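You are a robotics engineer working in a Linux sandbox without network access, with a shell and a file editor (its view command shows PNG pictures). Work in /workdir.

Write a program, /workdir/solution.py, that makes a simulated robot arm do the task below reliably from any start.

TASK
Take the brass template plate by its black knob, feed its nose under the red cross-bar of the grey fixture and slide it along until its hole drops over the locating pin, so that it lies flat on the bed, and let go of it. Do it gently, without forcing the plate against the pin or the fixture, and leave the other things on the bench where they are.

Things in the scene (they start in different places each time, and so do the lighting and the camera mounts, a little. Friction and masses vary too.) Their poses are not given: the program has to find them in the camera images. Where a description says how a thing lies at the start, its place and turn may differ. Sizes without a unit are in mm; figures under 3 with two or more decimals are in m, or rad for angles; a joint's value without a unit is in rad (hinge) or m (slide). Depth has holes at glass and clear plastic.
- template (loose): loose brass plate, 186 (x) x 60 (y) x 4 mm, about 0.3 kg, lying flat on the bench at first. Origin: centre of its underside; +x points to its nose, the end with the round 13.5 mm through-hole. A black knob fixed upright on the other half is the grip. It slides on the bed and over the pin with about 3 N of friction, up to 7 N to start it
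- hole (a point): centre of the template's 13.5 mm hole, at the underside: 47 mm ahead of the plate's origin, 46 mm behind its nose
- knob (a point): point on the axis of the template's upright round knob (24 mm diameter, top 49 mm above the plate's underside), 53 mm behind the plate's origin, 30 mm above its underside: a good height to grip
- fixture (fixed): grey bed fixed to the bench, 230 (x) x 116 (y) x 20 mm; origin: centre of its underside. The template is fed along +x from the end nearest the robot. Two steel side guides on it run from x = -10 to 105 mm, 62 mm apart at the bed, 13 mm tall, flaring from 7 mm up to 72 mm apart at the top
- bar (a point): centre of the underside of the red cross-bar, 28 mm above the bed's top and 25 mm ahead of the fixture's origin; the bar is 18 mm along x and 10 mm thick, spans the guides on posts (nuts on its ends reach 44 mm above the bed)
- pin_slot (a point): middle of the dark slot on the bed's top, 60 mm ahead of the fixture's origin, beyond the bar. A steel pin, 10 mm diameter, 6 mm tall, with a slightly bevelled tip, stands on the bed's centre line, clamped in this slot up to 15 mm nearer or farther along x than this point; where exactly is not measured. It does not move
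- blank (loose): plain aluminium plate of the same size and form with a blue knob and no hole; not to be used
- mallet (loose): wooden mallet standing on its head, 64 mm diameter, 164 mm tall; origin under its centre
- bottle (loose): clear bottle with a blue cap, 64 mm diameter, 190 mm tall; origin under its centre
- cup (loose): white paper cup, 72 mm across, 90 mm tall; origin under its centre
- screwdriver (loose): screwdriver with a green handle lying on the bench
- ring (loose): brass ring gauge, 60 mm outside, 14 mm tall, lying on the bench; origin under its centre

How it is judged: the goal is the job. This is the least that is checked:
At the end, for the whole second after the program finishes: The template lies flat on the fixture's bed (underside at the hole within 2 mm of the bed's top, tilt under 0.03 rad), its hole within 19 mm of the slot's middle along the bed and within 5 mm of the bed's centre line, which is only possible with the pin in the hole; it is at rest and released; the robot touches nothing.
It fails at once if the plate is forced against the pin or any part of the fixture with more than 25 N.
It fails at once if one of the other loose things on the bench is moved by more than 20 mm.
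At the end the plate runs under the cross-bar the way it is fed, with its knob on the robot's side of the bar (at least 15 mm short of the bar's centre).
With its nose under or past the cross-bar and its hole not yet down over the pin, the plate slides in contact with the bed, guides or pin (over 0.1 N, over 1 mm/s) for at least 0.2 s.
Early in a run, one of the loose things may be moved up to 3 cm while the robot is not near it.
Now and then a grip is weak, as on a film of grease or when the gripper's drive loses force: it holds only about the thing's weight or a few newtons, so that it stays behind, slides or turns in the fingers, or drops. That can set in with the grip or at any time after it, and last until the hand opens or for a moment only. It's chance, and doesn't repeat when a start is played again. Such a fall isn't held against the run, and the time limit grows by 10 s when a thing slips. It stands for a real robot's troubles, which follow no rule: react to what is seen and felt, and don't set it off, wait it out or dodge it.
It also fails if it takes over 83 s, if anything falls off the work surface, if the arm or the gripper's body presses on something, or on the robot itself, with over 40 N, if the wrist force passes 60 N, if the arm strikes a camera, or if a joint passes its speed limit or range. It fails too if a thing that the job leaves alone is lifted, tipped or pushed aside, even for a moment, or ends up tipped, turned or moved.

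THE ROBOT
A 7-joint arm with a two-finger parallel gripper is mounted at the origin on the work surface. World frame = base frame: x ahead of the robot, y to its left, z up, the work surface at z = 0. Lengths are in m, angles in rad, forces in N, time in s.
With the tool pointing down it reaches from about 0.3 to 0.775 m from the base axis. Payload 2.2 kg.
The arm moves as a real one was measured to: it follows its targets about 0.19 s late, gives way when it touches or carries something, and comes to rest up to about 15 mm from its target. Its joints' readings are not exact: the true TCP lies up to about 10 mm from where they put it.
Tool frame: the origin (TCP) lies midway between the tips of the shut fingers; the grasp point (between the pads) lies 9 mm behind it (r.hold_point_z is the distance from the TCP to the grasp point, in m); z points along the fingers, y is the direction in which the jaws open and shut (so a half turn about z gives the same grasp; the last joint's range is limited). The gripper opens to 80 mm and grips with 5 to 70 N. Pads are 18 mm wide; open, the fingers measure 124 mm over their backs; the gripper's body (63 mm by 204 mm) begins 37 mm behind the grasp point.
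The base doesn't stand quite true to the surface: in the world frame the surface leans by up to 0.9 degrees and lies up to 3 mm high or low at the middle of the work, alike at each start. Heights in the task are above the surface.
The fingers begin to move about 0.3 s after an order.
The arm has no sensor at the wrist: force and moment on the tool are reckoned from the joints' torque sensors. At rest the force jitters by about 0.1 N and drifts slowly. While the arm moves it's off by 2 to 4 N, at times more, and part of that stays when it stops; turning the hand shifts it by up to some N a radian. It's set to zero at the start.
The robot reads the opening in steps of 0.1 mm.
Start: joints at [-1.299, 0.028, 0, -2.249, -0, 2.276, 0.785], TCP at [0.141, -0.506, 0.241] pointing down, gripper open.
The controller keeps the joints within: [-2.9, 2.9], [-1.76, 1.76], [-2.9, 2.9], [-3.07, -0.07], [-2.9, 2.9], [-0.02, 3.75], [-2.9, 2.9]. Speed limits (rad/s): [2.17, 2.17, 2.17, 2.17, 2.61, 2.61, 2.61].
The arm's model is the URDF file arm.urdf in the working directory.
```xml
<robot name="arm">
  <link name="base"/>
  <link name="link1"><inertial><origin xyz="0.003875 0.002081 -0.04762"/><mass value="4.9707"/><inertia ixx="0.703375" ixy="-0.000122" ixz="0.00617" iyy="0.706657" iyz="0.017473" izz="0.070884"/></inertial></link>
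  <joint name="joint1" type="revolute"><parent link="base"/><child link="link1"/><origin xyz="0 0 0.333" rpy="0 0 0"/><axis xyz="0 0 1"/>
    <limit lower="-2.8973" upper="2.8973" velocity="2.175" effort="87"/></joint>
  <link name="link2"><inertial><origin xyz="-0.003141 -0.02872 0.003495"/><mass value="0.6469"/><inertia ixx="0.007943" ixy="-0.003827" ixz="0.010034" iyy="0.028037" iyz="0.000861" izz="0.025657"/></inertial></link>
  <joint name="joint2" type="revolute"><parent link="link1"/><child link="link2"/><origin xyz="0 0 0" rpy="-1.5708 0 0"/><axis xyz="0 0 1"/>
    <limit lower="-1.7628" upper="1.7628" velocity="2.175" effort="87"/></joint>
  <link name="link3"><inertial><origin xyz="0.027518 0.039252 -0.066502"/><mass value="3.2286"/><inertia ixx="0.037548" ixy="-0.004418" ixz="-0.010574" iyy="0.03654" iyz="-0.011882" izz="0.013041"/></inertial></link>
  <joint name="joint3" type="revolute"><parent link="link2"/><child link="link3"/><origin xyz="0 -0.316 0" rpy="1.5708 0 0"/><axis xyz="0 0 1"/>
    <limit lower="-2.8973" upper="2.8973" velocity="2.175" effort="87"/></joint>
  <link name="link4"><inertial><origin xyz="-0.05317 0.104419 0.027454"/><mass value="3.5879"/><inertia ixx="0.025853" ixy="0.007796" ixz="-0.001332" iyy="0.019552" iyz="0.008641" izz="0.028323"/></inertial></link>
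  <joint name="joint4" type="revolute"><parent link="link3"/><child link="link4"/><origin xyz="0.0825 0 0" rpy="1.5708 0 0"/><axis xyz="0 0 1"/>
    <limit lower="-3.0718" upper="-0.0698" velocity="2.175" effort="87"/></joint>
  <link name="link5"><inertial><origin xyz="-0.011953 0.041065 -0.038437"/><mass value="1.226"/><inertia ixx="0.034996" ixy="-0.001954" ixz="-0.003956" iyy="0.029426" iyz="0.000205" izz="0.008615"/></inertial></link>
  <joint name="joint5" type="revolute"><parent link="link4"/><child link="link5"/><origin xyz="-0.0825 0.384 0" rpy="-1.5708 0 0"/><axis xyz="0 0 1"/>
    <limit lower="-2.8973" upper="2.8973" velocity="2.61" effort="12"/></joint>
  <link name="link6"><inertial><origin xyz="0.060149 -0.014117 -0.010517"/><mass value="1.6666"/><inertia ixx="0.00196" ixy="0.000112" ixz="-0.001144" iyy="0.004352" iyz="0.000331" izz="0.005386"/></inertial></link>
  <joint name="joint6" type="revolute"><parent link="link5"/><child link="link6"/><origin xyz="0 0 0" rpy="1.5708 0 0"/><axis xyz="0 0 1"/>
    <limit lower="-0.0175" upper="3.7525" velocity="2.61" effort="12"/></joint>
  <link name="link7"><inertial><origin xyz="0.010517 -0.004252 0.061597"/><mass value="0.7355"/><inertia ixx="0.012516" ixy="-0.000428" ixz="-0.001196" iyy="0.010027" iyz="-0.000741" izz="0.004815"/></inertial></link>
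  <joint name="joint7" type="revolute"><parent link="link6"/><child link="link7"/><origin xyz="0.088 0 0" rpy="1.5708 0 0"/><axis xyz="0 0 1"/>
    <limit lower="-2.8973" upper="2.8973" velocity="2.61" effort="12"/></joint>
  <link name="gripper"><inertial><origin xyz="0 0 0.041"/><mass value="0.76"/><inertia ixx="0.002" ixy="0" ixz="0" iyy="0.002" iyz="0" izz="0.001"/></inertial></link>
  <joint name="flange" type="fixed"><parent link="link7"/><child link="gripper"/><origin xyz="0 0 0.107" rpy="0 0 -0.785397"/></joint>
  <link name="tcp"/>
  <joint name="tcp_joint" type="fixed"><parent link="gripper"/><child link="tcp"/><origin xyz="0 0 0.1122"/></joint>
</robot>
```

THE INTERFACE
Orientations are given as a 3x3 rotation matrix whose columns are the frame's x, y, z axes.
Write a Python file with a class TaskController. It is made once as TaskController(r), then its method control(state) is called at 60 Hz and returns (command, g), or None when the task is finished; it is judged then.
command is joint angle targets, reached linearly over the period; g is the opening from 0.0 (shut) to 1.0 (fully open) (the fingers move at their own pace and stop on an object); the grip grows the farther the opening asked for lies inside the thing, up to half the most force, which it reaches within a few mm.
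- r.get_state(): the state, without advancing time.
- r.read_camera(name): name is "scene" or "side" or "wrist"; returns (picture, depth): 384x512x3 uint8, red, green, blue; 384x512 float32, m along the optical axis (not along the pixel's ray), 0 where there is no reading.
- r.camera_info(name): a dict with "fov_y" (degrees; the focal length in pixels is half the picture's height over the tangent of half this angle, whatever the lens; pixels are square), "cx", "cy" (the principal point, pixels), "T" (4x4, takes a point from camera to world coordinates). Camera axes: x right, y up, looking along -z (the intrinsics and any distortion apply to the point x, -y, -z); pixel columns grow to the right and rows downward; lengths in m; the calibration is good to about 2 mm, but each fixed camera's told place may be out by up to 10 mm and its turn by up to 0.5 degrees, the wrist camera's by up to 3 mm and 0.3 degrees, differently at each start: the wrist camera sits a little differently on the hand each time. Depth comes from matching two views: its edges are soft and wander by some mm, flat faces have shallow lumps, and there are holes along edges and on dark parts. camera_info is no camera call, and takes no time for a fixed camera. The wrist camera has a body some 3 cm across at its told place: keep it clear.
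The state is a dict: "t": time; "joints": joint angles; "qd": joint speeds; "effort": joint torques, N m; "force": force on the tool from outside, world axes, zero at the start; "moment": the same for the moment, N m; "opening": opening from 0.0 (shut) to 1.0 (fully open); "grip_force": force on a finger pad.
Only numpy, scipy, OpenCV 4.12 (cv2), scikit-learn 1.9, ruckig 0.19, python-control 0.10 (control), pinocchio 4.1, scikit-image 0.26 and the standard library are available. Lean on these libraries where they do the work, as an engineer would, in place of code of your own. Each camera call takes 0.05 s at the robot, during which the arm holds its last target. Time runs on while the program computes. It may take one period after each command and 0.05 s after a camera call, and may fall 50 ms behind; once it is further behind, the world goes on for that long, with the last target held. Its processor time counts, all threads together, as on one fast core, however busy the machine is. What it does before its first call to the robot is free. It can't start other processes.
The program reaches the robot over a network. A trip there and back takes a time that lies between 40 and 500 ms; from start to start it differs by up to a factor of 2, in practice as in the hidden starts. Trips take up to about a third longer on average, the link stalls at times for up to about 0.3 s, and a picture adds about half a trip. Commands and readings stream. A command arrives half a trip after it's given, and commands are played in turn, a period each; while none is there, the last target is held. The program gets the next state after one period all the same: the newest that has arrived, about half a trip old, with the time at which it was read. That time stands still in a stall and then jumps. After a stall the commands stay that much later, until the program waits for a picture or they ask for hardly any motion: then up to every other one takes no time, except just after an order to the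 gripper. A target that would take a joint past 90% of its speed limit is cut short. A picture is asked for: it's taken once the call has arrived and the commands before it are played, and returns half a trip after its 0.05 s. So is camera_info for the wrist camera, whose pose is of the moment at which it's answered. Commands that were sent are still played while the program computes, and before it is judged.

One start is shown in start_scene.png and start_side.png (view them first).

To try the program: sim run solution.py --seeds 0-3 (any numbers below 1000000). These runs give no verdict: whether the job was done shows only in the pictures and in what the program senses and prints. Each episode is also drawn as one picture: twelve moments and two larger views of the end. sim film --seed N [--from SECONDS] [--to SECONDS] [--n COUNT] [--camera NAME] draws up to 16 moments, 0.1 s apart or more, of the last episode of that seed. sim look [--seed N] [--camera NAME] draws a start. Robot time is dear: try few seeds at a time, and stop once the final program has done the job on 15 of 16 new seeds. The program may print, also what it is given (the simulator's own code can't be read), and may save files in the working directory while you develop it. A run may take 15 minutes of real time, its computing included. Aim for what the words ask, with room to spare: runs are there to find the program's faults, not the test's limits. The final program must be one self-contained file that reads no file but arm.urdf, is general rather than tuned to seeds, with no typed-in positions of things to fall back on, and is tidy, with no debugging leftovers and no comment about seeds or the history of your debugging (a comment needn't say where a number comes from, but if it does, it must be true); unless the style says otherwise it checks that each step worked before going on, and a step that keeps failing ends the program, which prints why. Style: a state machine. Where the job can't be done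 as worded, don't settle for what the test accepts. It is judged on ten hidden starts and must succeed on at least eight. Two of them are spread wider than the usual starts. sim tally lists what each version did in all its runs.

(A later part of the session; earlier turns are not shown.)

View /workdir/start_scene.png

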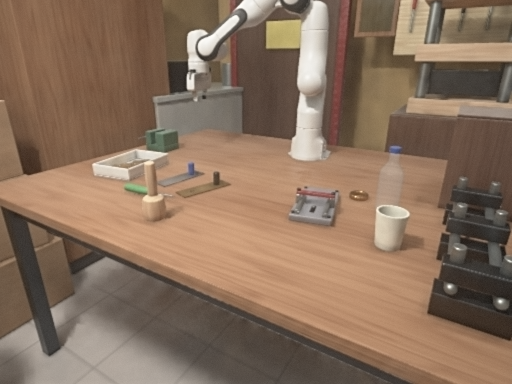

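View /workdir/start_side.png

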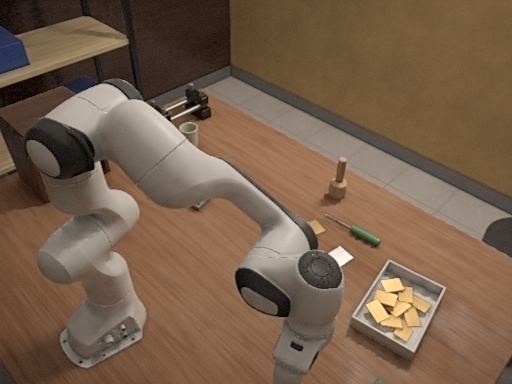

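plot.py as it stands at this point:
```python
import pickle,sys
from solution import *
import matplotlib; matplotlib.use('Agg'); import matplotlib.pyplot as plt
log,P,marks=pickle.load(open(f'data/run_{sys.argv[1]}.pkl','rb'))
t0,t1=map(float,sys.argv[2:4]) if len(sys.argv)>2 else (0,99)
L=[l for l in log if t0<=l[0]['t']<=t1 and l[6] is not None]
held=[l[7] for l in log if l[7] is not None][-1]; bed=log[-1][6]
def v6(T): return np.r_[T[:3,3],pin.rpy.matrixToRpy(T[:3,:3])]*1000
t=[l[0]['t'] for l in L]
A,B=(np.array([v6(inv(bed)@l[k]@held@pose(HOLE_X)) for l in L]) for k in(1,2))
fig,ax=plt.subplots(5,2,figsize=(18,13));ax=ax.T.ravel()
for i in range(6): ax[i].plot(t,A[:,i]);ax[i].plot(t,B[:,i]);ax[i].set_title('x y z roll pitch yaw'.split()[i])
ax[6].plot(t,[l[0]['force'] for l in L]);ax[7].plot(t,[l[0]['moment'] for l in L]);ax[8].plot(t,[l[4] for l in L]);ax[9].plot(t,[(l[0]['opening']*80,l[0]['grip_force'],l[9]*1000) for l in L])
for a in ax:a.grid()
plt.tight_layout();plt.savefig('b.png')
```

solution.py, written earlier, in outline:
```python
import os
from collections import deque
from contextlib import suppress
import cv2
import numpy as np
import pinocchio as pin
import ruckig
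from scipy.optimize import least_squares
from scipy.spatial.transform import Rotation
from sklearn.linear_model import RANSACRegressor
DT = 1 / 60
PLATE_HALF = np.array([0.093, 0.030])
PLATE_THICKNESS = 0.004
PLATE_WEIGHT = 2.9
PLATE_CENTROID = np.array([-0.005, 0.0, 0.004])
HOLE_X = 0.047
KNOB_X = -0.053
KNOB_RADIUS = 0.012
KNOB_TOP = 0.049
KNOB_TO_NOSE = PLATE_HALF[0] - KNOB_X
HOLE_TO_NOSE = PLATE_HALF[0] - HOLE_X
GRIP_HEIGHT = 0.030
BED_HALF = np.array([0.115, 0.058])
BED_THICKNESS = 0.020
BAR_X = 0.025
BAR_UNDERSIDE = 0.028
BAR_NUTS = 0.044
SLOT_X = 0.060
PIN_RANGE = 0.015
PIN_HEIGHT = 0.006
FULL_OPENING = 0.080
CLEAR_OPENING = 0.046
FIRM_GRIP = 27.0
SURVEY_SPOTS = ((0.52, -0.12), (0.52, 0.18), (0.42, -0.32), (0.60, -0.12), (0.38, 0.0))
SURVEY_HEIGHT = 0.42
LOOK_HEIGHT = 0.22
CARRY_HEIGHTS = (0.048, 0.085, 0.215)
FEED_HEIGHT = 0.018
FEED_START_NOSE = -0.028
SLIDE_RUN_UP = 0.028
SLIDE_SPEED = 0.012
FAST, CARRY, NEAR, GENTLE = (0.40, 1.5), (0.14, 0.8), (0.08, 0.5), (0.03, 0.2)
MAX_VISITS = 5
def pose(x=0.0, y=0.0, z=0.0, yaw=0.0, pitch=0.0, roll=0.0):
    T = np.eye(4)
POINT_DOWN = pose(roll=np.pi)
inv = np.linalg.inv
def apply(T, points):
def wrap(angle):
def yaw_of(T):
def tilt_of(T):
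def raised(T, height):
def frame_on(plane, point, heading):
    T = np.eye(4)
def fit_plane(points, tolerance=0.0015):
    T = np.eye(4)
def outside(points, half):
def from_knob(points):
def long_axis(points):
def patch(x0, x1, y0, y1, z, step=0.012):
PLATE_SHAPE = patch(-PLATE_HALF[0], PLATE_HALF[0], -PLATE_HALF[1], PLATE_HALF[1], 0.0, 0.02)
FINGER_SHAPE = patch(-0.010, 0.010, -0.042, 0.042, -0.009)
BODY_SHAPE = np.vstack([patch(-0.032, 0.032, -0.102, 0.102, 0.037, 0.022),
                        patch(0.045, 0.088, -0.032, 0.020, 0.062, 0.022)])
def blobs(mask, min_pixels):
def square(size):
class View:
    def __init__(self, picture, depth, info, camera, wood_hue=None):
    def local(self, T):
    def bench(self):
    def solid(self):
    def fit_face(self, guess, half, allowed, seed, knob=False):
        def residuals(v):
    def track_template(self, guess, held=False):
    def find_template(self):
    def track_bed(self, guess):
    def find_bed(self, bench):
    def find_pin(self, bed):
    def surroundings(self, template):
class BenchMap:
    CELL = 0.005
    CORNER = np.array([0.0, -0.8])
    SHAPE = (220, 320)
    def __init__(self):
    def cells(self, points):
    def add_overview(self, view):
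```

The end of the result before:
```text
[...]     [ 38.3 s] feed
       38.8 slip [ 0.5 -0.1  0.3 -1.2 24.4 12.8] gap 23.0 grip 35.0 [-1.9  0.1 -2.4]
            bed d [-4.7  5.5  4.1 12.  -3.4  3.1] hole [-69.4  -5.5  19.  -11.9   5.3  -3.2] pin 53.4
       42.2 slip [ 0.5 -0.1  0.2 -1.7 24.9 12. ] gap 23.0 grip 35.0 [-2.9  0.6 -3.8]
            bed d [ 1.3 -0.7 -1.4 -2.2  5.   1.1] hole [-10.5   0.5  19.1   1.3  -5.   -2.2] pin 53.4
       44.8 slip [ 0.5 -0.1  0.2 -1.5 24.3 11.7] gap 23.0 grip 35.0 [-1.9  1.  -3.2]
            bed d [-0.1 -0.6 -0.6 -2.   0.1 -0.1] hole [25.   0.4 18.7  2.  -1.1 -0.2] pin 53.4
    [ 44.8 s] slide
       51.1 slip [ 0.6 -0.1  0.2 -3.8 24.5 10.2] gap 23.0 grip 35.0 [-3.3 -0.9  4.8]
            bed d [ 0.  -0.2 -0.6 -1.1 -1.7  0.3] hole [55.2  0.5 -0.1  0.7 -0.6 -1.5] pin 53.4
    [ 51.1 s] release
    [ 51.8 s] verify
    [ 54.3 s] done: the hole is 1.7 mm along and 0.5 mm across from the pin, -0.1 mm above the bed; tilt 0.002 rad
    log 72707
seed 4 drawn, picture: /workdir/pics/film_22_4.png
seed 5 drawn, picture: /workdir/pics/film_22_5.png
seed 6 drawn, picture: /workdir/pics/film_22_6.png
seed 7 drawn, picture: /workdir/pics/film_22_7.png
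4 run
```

```bash
cd /workdir; python - <<'EOF'
import pickle
for n,a,b in((45849,36.7,37.9),(37684,40.2,41.3)):
    log=pickle.load(open(f'data/run_{n}.pkl','rb'))[0]
    print([(round(l[0]['t'],2),round(l[0]['opening']*80,1),round(l[0]['grip_force'],0)) for l in log if a<l[0]['t']<b])
EOF
python plot.py 37684 56 63
```

View /workdir/b.png

```text
[(36.72, 46.0, 0.0), (36.73, 46.0, 0.0), (36.74, 46.0, 0.0), (36.76, 46.0, 0.0), (36.78, 46.0, 0.0), (36.8, 46.0, 0.0), (36.82, 46.0, 0.0), (36.83, 46.0, 0.0), (36.84, 46.0, 0.0), (36.85, 46.0, 0.0), (36.88, 46.0, 0.0), (36.9, 46.0, 0.0), (36.92, 46.0, 0.0), (36.93, 46.0, 0.0), (36.94, 46.0, 0.0), (36.95, 46.0, 0.0), (36.98, 44.9, 0.0), (37.0, 43.8, 0.0), (37.02, 42.7, 0.0), (37.03, 41.3, 0.0), (37.05, 39.9, 0.0), (37.07, 38.4, 0.0), (37.08, 36.8, 0.0), (37.1, 35.3, 0.0), (37.12, 33.6, 0.0), (37.13, 32.0, 0.0), (37.14, 31.2, 0.0), (37.16, 29.5, 0.0), (37.17, 28.0, 1.0), (37.19, 26.3, 0.0), (37.19, 26.3, 0.0), (37.19, 26.3, 0.0), (37.19, 26.3, 0.0), (37.19, 26.3, 0.0), (37.19, 26.3, 0.0), (37.19, 26.3, 0.0), (37.19, 26.3, 0.0), (37.19, 26.3, 0.0), (37.19, 26.3, 0.0), (37.19, 26.3, 0.0), (37.19, 26.3, 0.0), (37.19, 26.3, 0.0), (37.19, 26.3, 0.0), (37.43, 23.0, 35.0), (37.45, 23.0, 35.0), (37.47, 23.0, 35.0), (37.48, 23.0, 35.0), (37.5, 23.0, 35.0), (37.52, 23.0, 35.0), (37.53, 23.0, 35.0), (37.54, 23.0, 35.0), (37.56, 23.0, 35.0), (37.85, 23.0, 35.0), (37.87, 23.0, 35.0)]
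[(40.21, 45.6, 0.0), (40.23, 44.3, 0.0), (40.25, 43.3, 0.0), (40.27, 41.9, 0.0), (40.28, 40.6, 0.0), (40.3, 39.1, 0.0), (40.32, 37.6, 0.0), (40.33, 36.0, 0.0), (40.34, 35.3, 0.0), (40.37, 32.9, 0.0), (40.38, 31.2, 0.0), (40.4, 29.5, 0.0), (40.42, 27.1, 0.0), (40.44, 25.5, 0.0), (40.46, 23.8, 1.0), (40.48, 23.1, 35.0), (40.49, 23.1, 35.0), (40.5, 23.1, 35.0), (40.51, 23.0, 35.0), (40.54, 23.0, 35.0), (40.56, 23.0, 35.0), (40.58, 23.0, 35.0), (40.59, 23.0, 35.0), (40.6, 23.0, 35.0), (40.62, 23.0, 35.0), (40.64, 23.1, 26.0), (40.66, 23.3, 17.0), (40.67, 23.4, 14.0), (40.68, 23.4, 13.0), (40.69, 23.4, 12.0), (40.73, 23.5, 11.0), (40.74, 23.5, 11.0), (40.75, 23.5, 11.0), (40.75, 23.5, 11.0), (40.75, 23.5, 11.0), (40.75, 23.5, 11.0), (40.75, 23.5, 11.0), (40.75, 23.5, 11.0), (40.85, 23.5, 11.0), (40.87, 23.5, 11.0), (40.87, 23.5, 11.0), (41.15, 23.5, 11.0), (41.16, 23.5, 11.0), (41.17, 23.5, 11.0), (41.2, 23.5, 11.0), (41.22, 23.5, 11.0), (41.22, 23.5, 11.0), (41.23, 23.5, 11.0), (41.26, 23.5, 11.0), (41.28, 23.5, 11.0), (41.29, 23.5, 11.0)]
```

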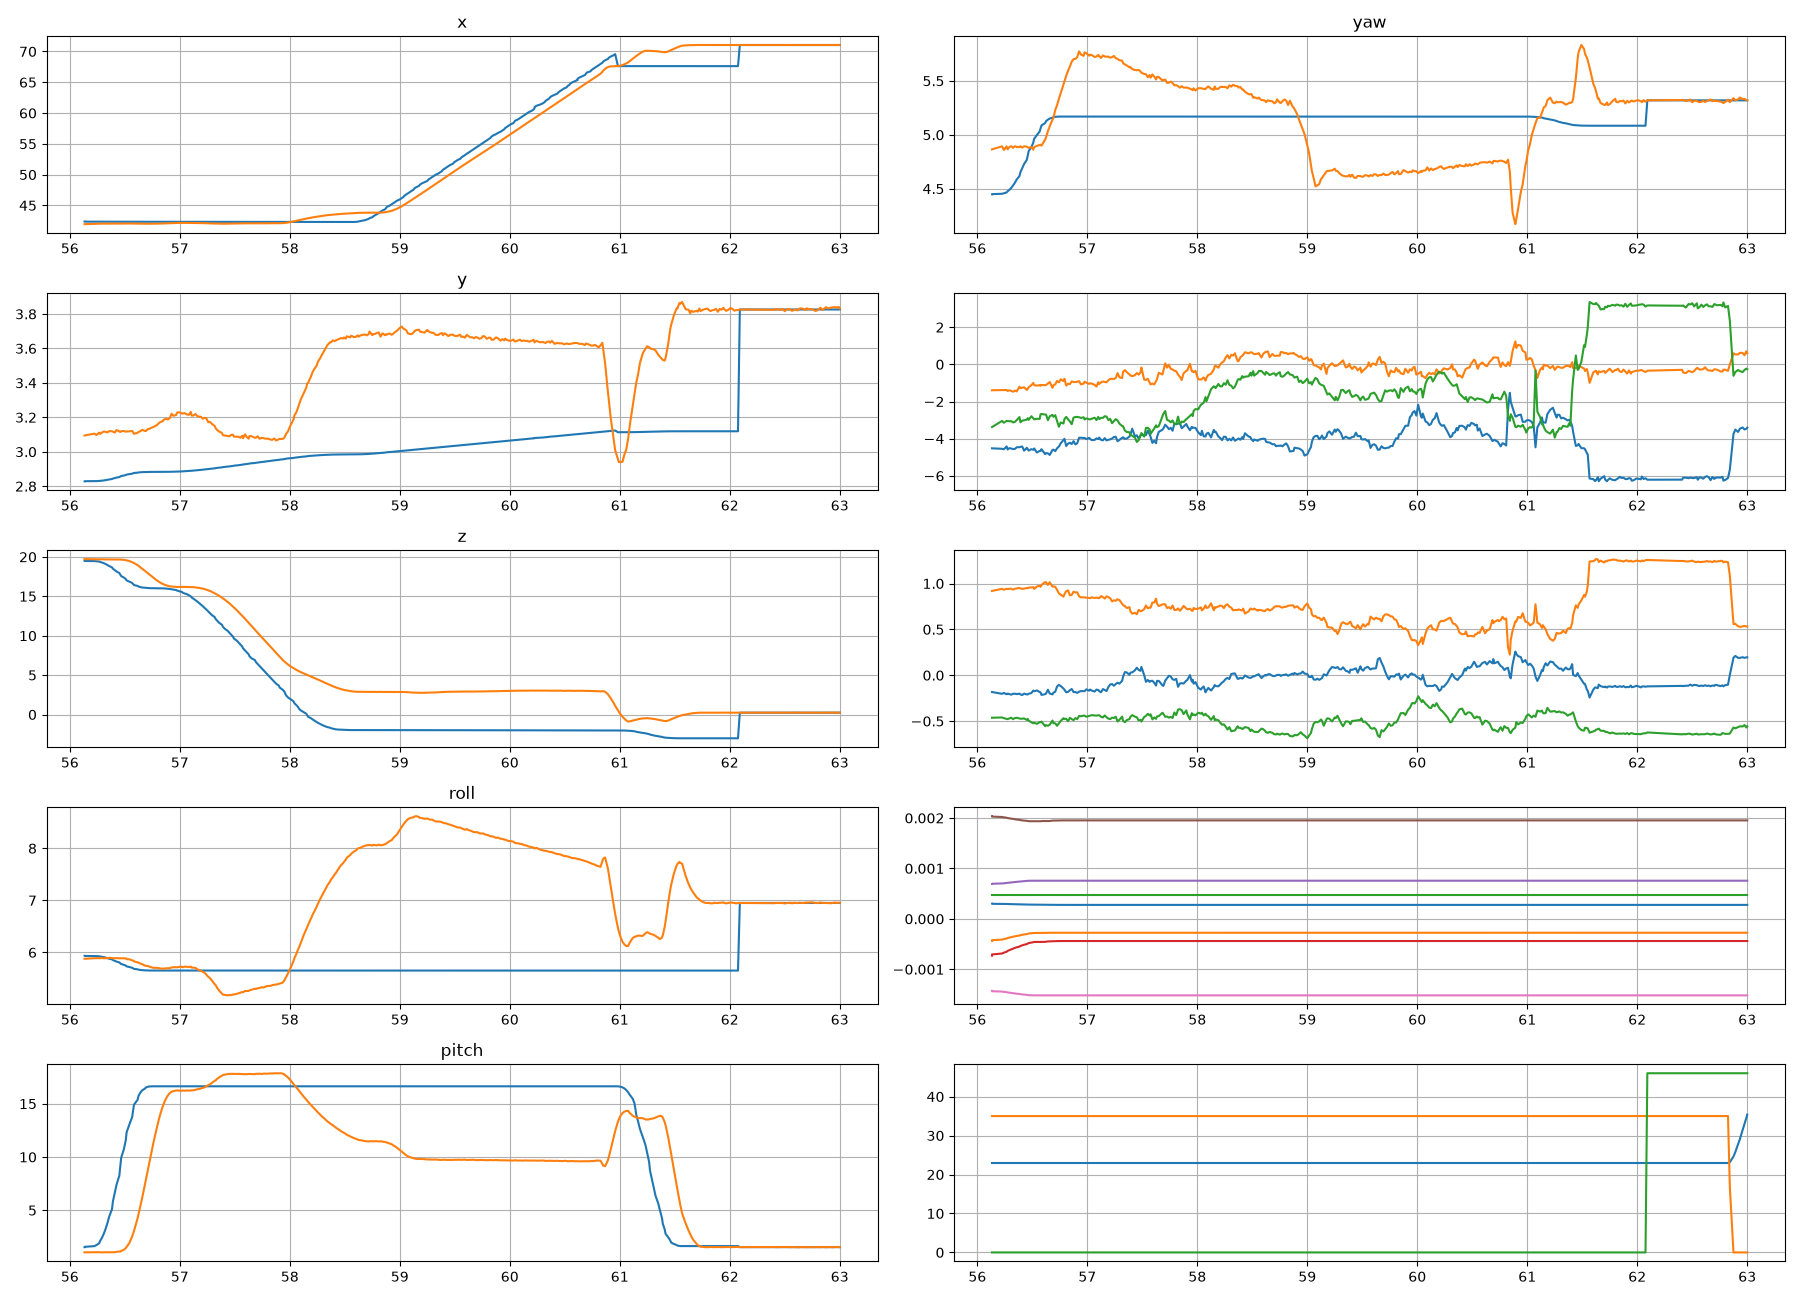

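```bash
cd /workdir; cat > an7.py <<'EOF'
import pickle,glob
from solution import *
np.set_printoptions(precision=3,suppress=True,linewidth=170)
I=[]
for f in sorted(glob.glob('data/[sie]*.pkl')):
    p=pickle.load(open(f,'rb'))[1][0]; v=View(p[1],p[2],p[3],p[3]['T']); x,y,z=np.moveaxis(v.points,-1,0)
    m=v.valid&(z>.16)&(z<.22)&(x>.34)&(x<.9)&(y>.25)&(y<.6)
    b=v.blue&(z>.15)&(z<.22)&(x>.28)&(abs(y)<.7)
    print(f,m.sum(),(m&v.solid()).sum(),np.median(v.points[m],0),b.sum(),np.median(v.points[b],0) if b.any() else None,np.ptp(v.points[b],axis=0) if b.any() else None)
    im=p[1][110:260,340:460,::-1].copy(); d=im.copy(); d[~v.valid[110:260,340:460]]=(0,255,0); d[m[110:260,340:460]]=(0,0,255); I.append(np.vstack([im,d]))
cv2.imwrite('a.png',np.hstack(I))
EOF
python an7.py
```

View /workdir/a.png

```text
data/ex_0.pkl 47 19 [0.396 0.478 0.183] 13 [0.396 0.477 0.183] [0.005 0.013 0.005]
data/ex_1.pkl 54 25 [0.431 0.454 0.18 ] 3 [0.431 0.458 0.179] [0.003 0.005 0.   ]
data/ex_2.pkl 69 34 [0.455 0.465 0.183] 13 [0.458 0.465 0.183] [0.006 0.012 0.006]
data/id_66314.pkl 60 25 [0.465 0.404 0.195] 0 None None
data/sv_12246.pkl 52 24 [0.435 0.47  0.188] 3 [0.436 0.471 0.188] [0.001 0.003 0.002]
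data/sv_35993.pkl 76 42 [0.484 0.473 0.179] 13 [0.485 0.473 0.178] [0.003 0.012 0.006]
data/sv_40722.pkl 56 26 [0.409 0.484 0.189] 0 None None
data/sv_42883.pkl 66 27 [0.457 0.423 0.18 ] 0 None None
data/sv_45116.pkl 59 25 [0.402 0.483 0.191] 14 [0.403 0.486 0.193] [0.008 0.014 0.005]
data/sv_70586.pkl 67 33 [0.399 0.452 0.191] 10 [0.4   0.451 0.191] [0.002 0.01  0.005]
data/sv_85268.pkl 46 22 [0.421 0.401 0.185] 0 None None
data/sv_97682.pkl 59 29 [0.424 0.441 0.185] 0 None None
```

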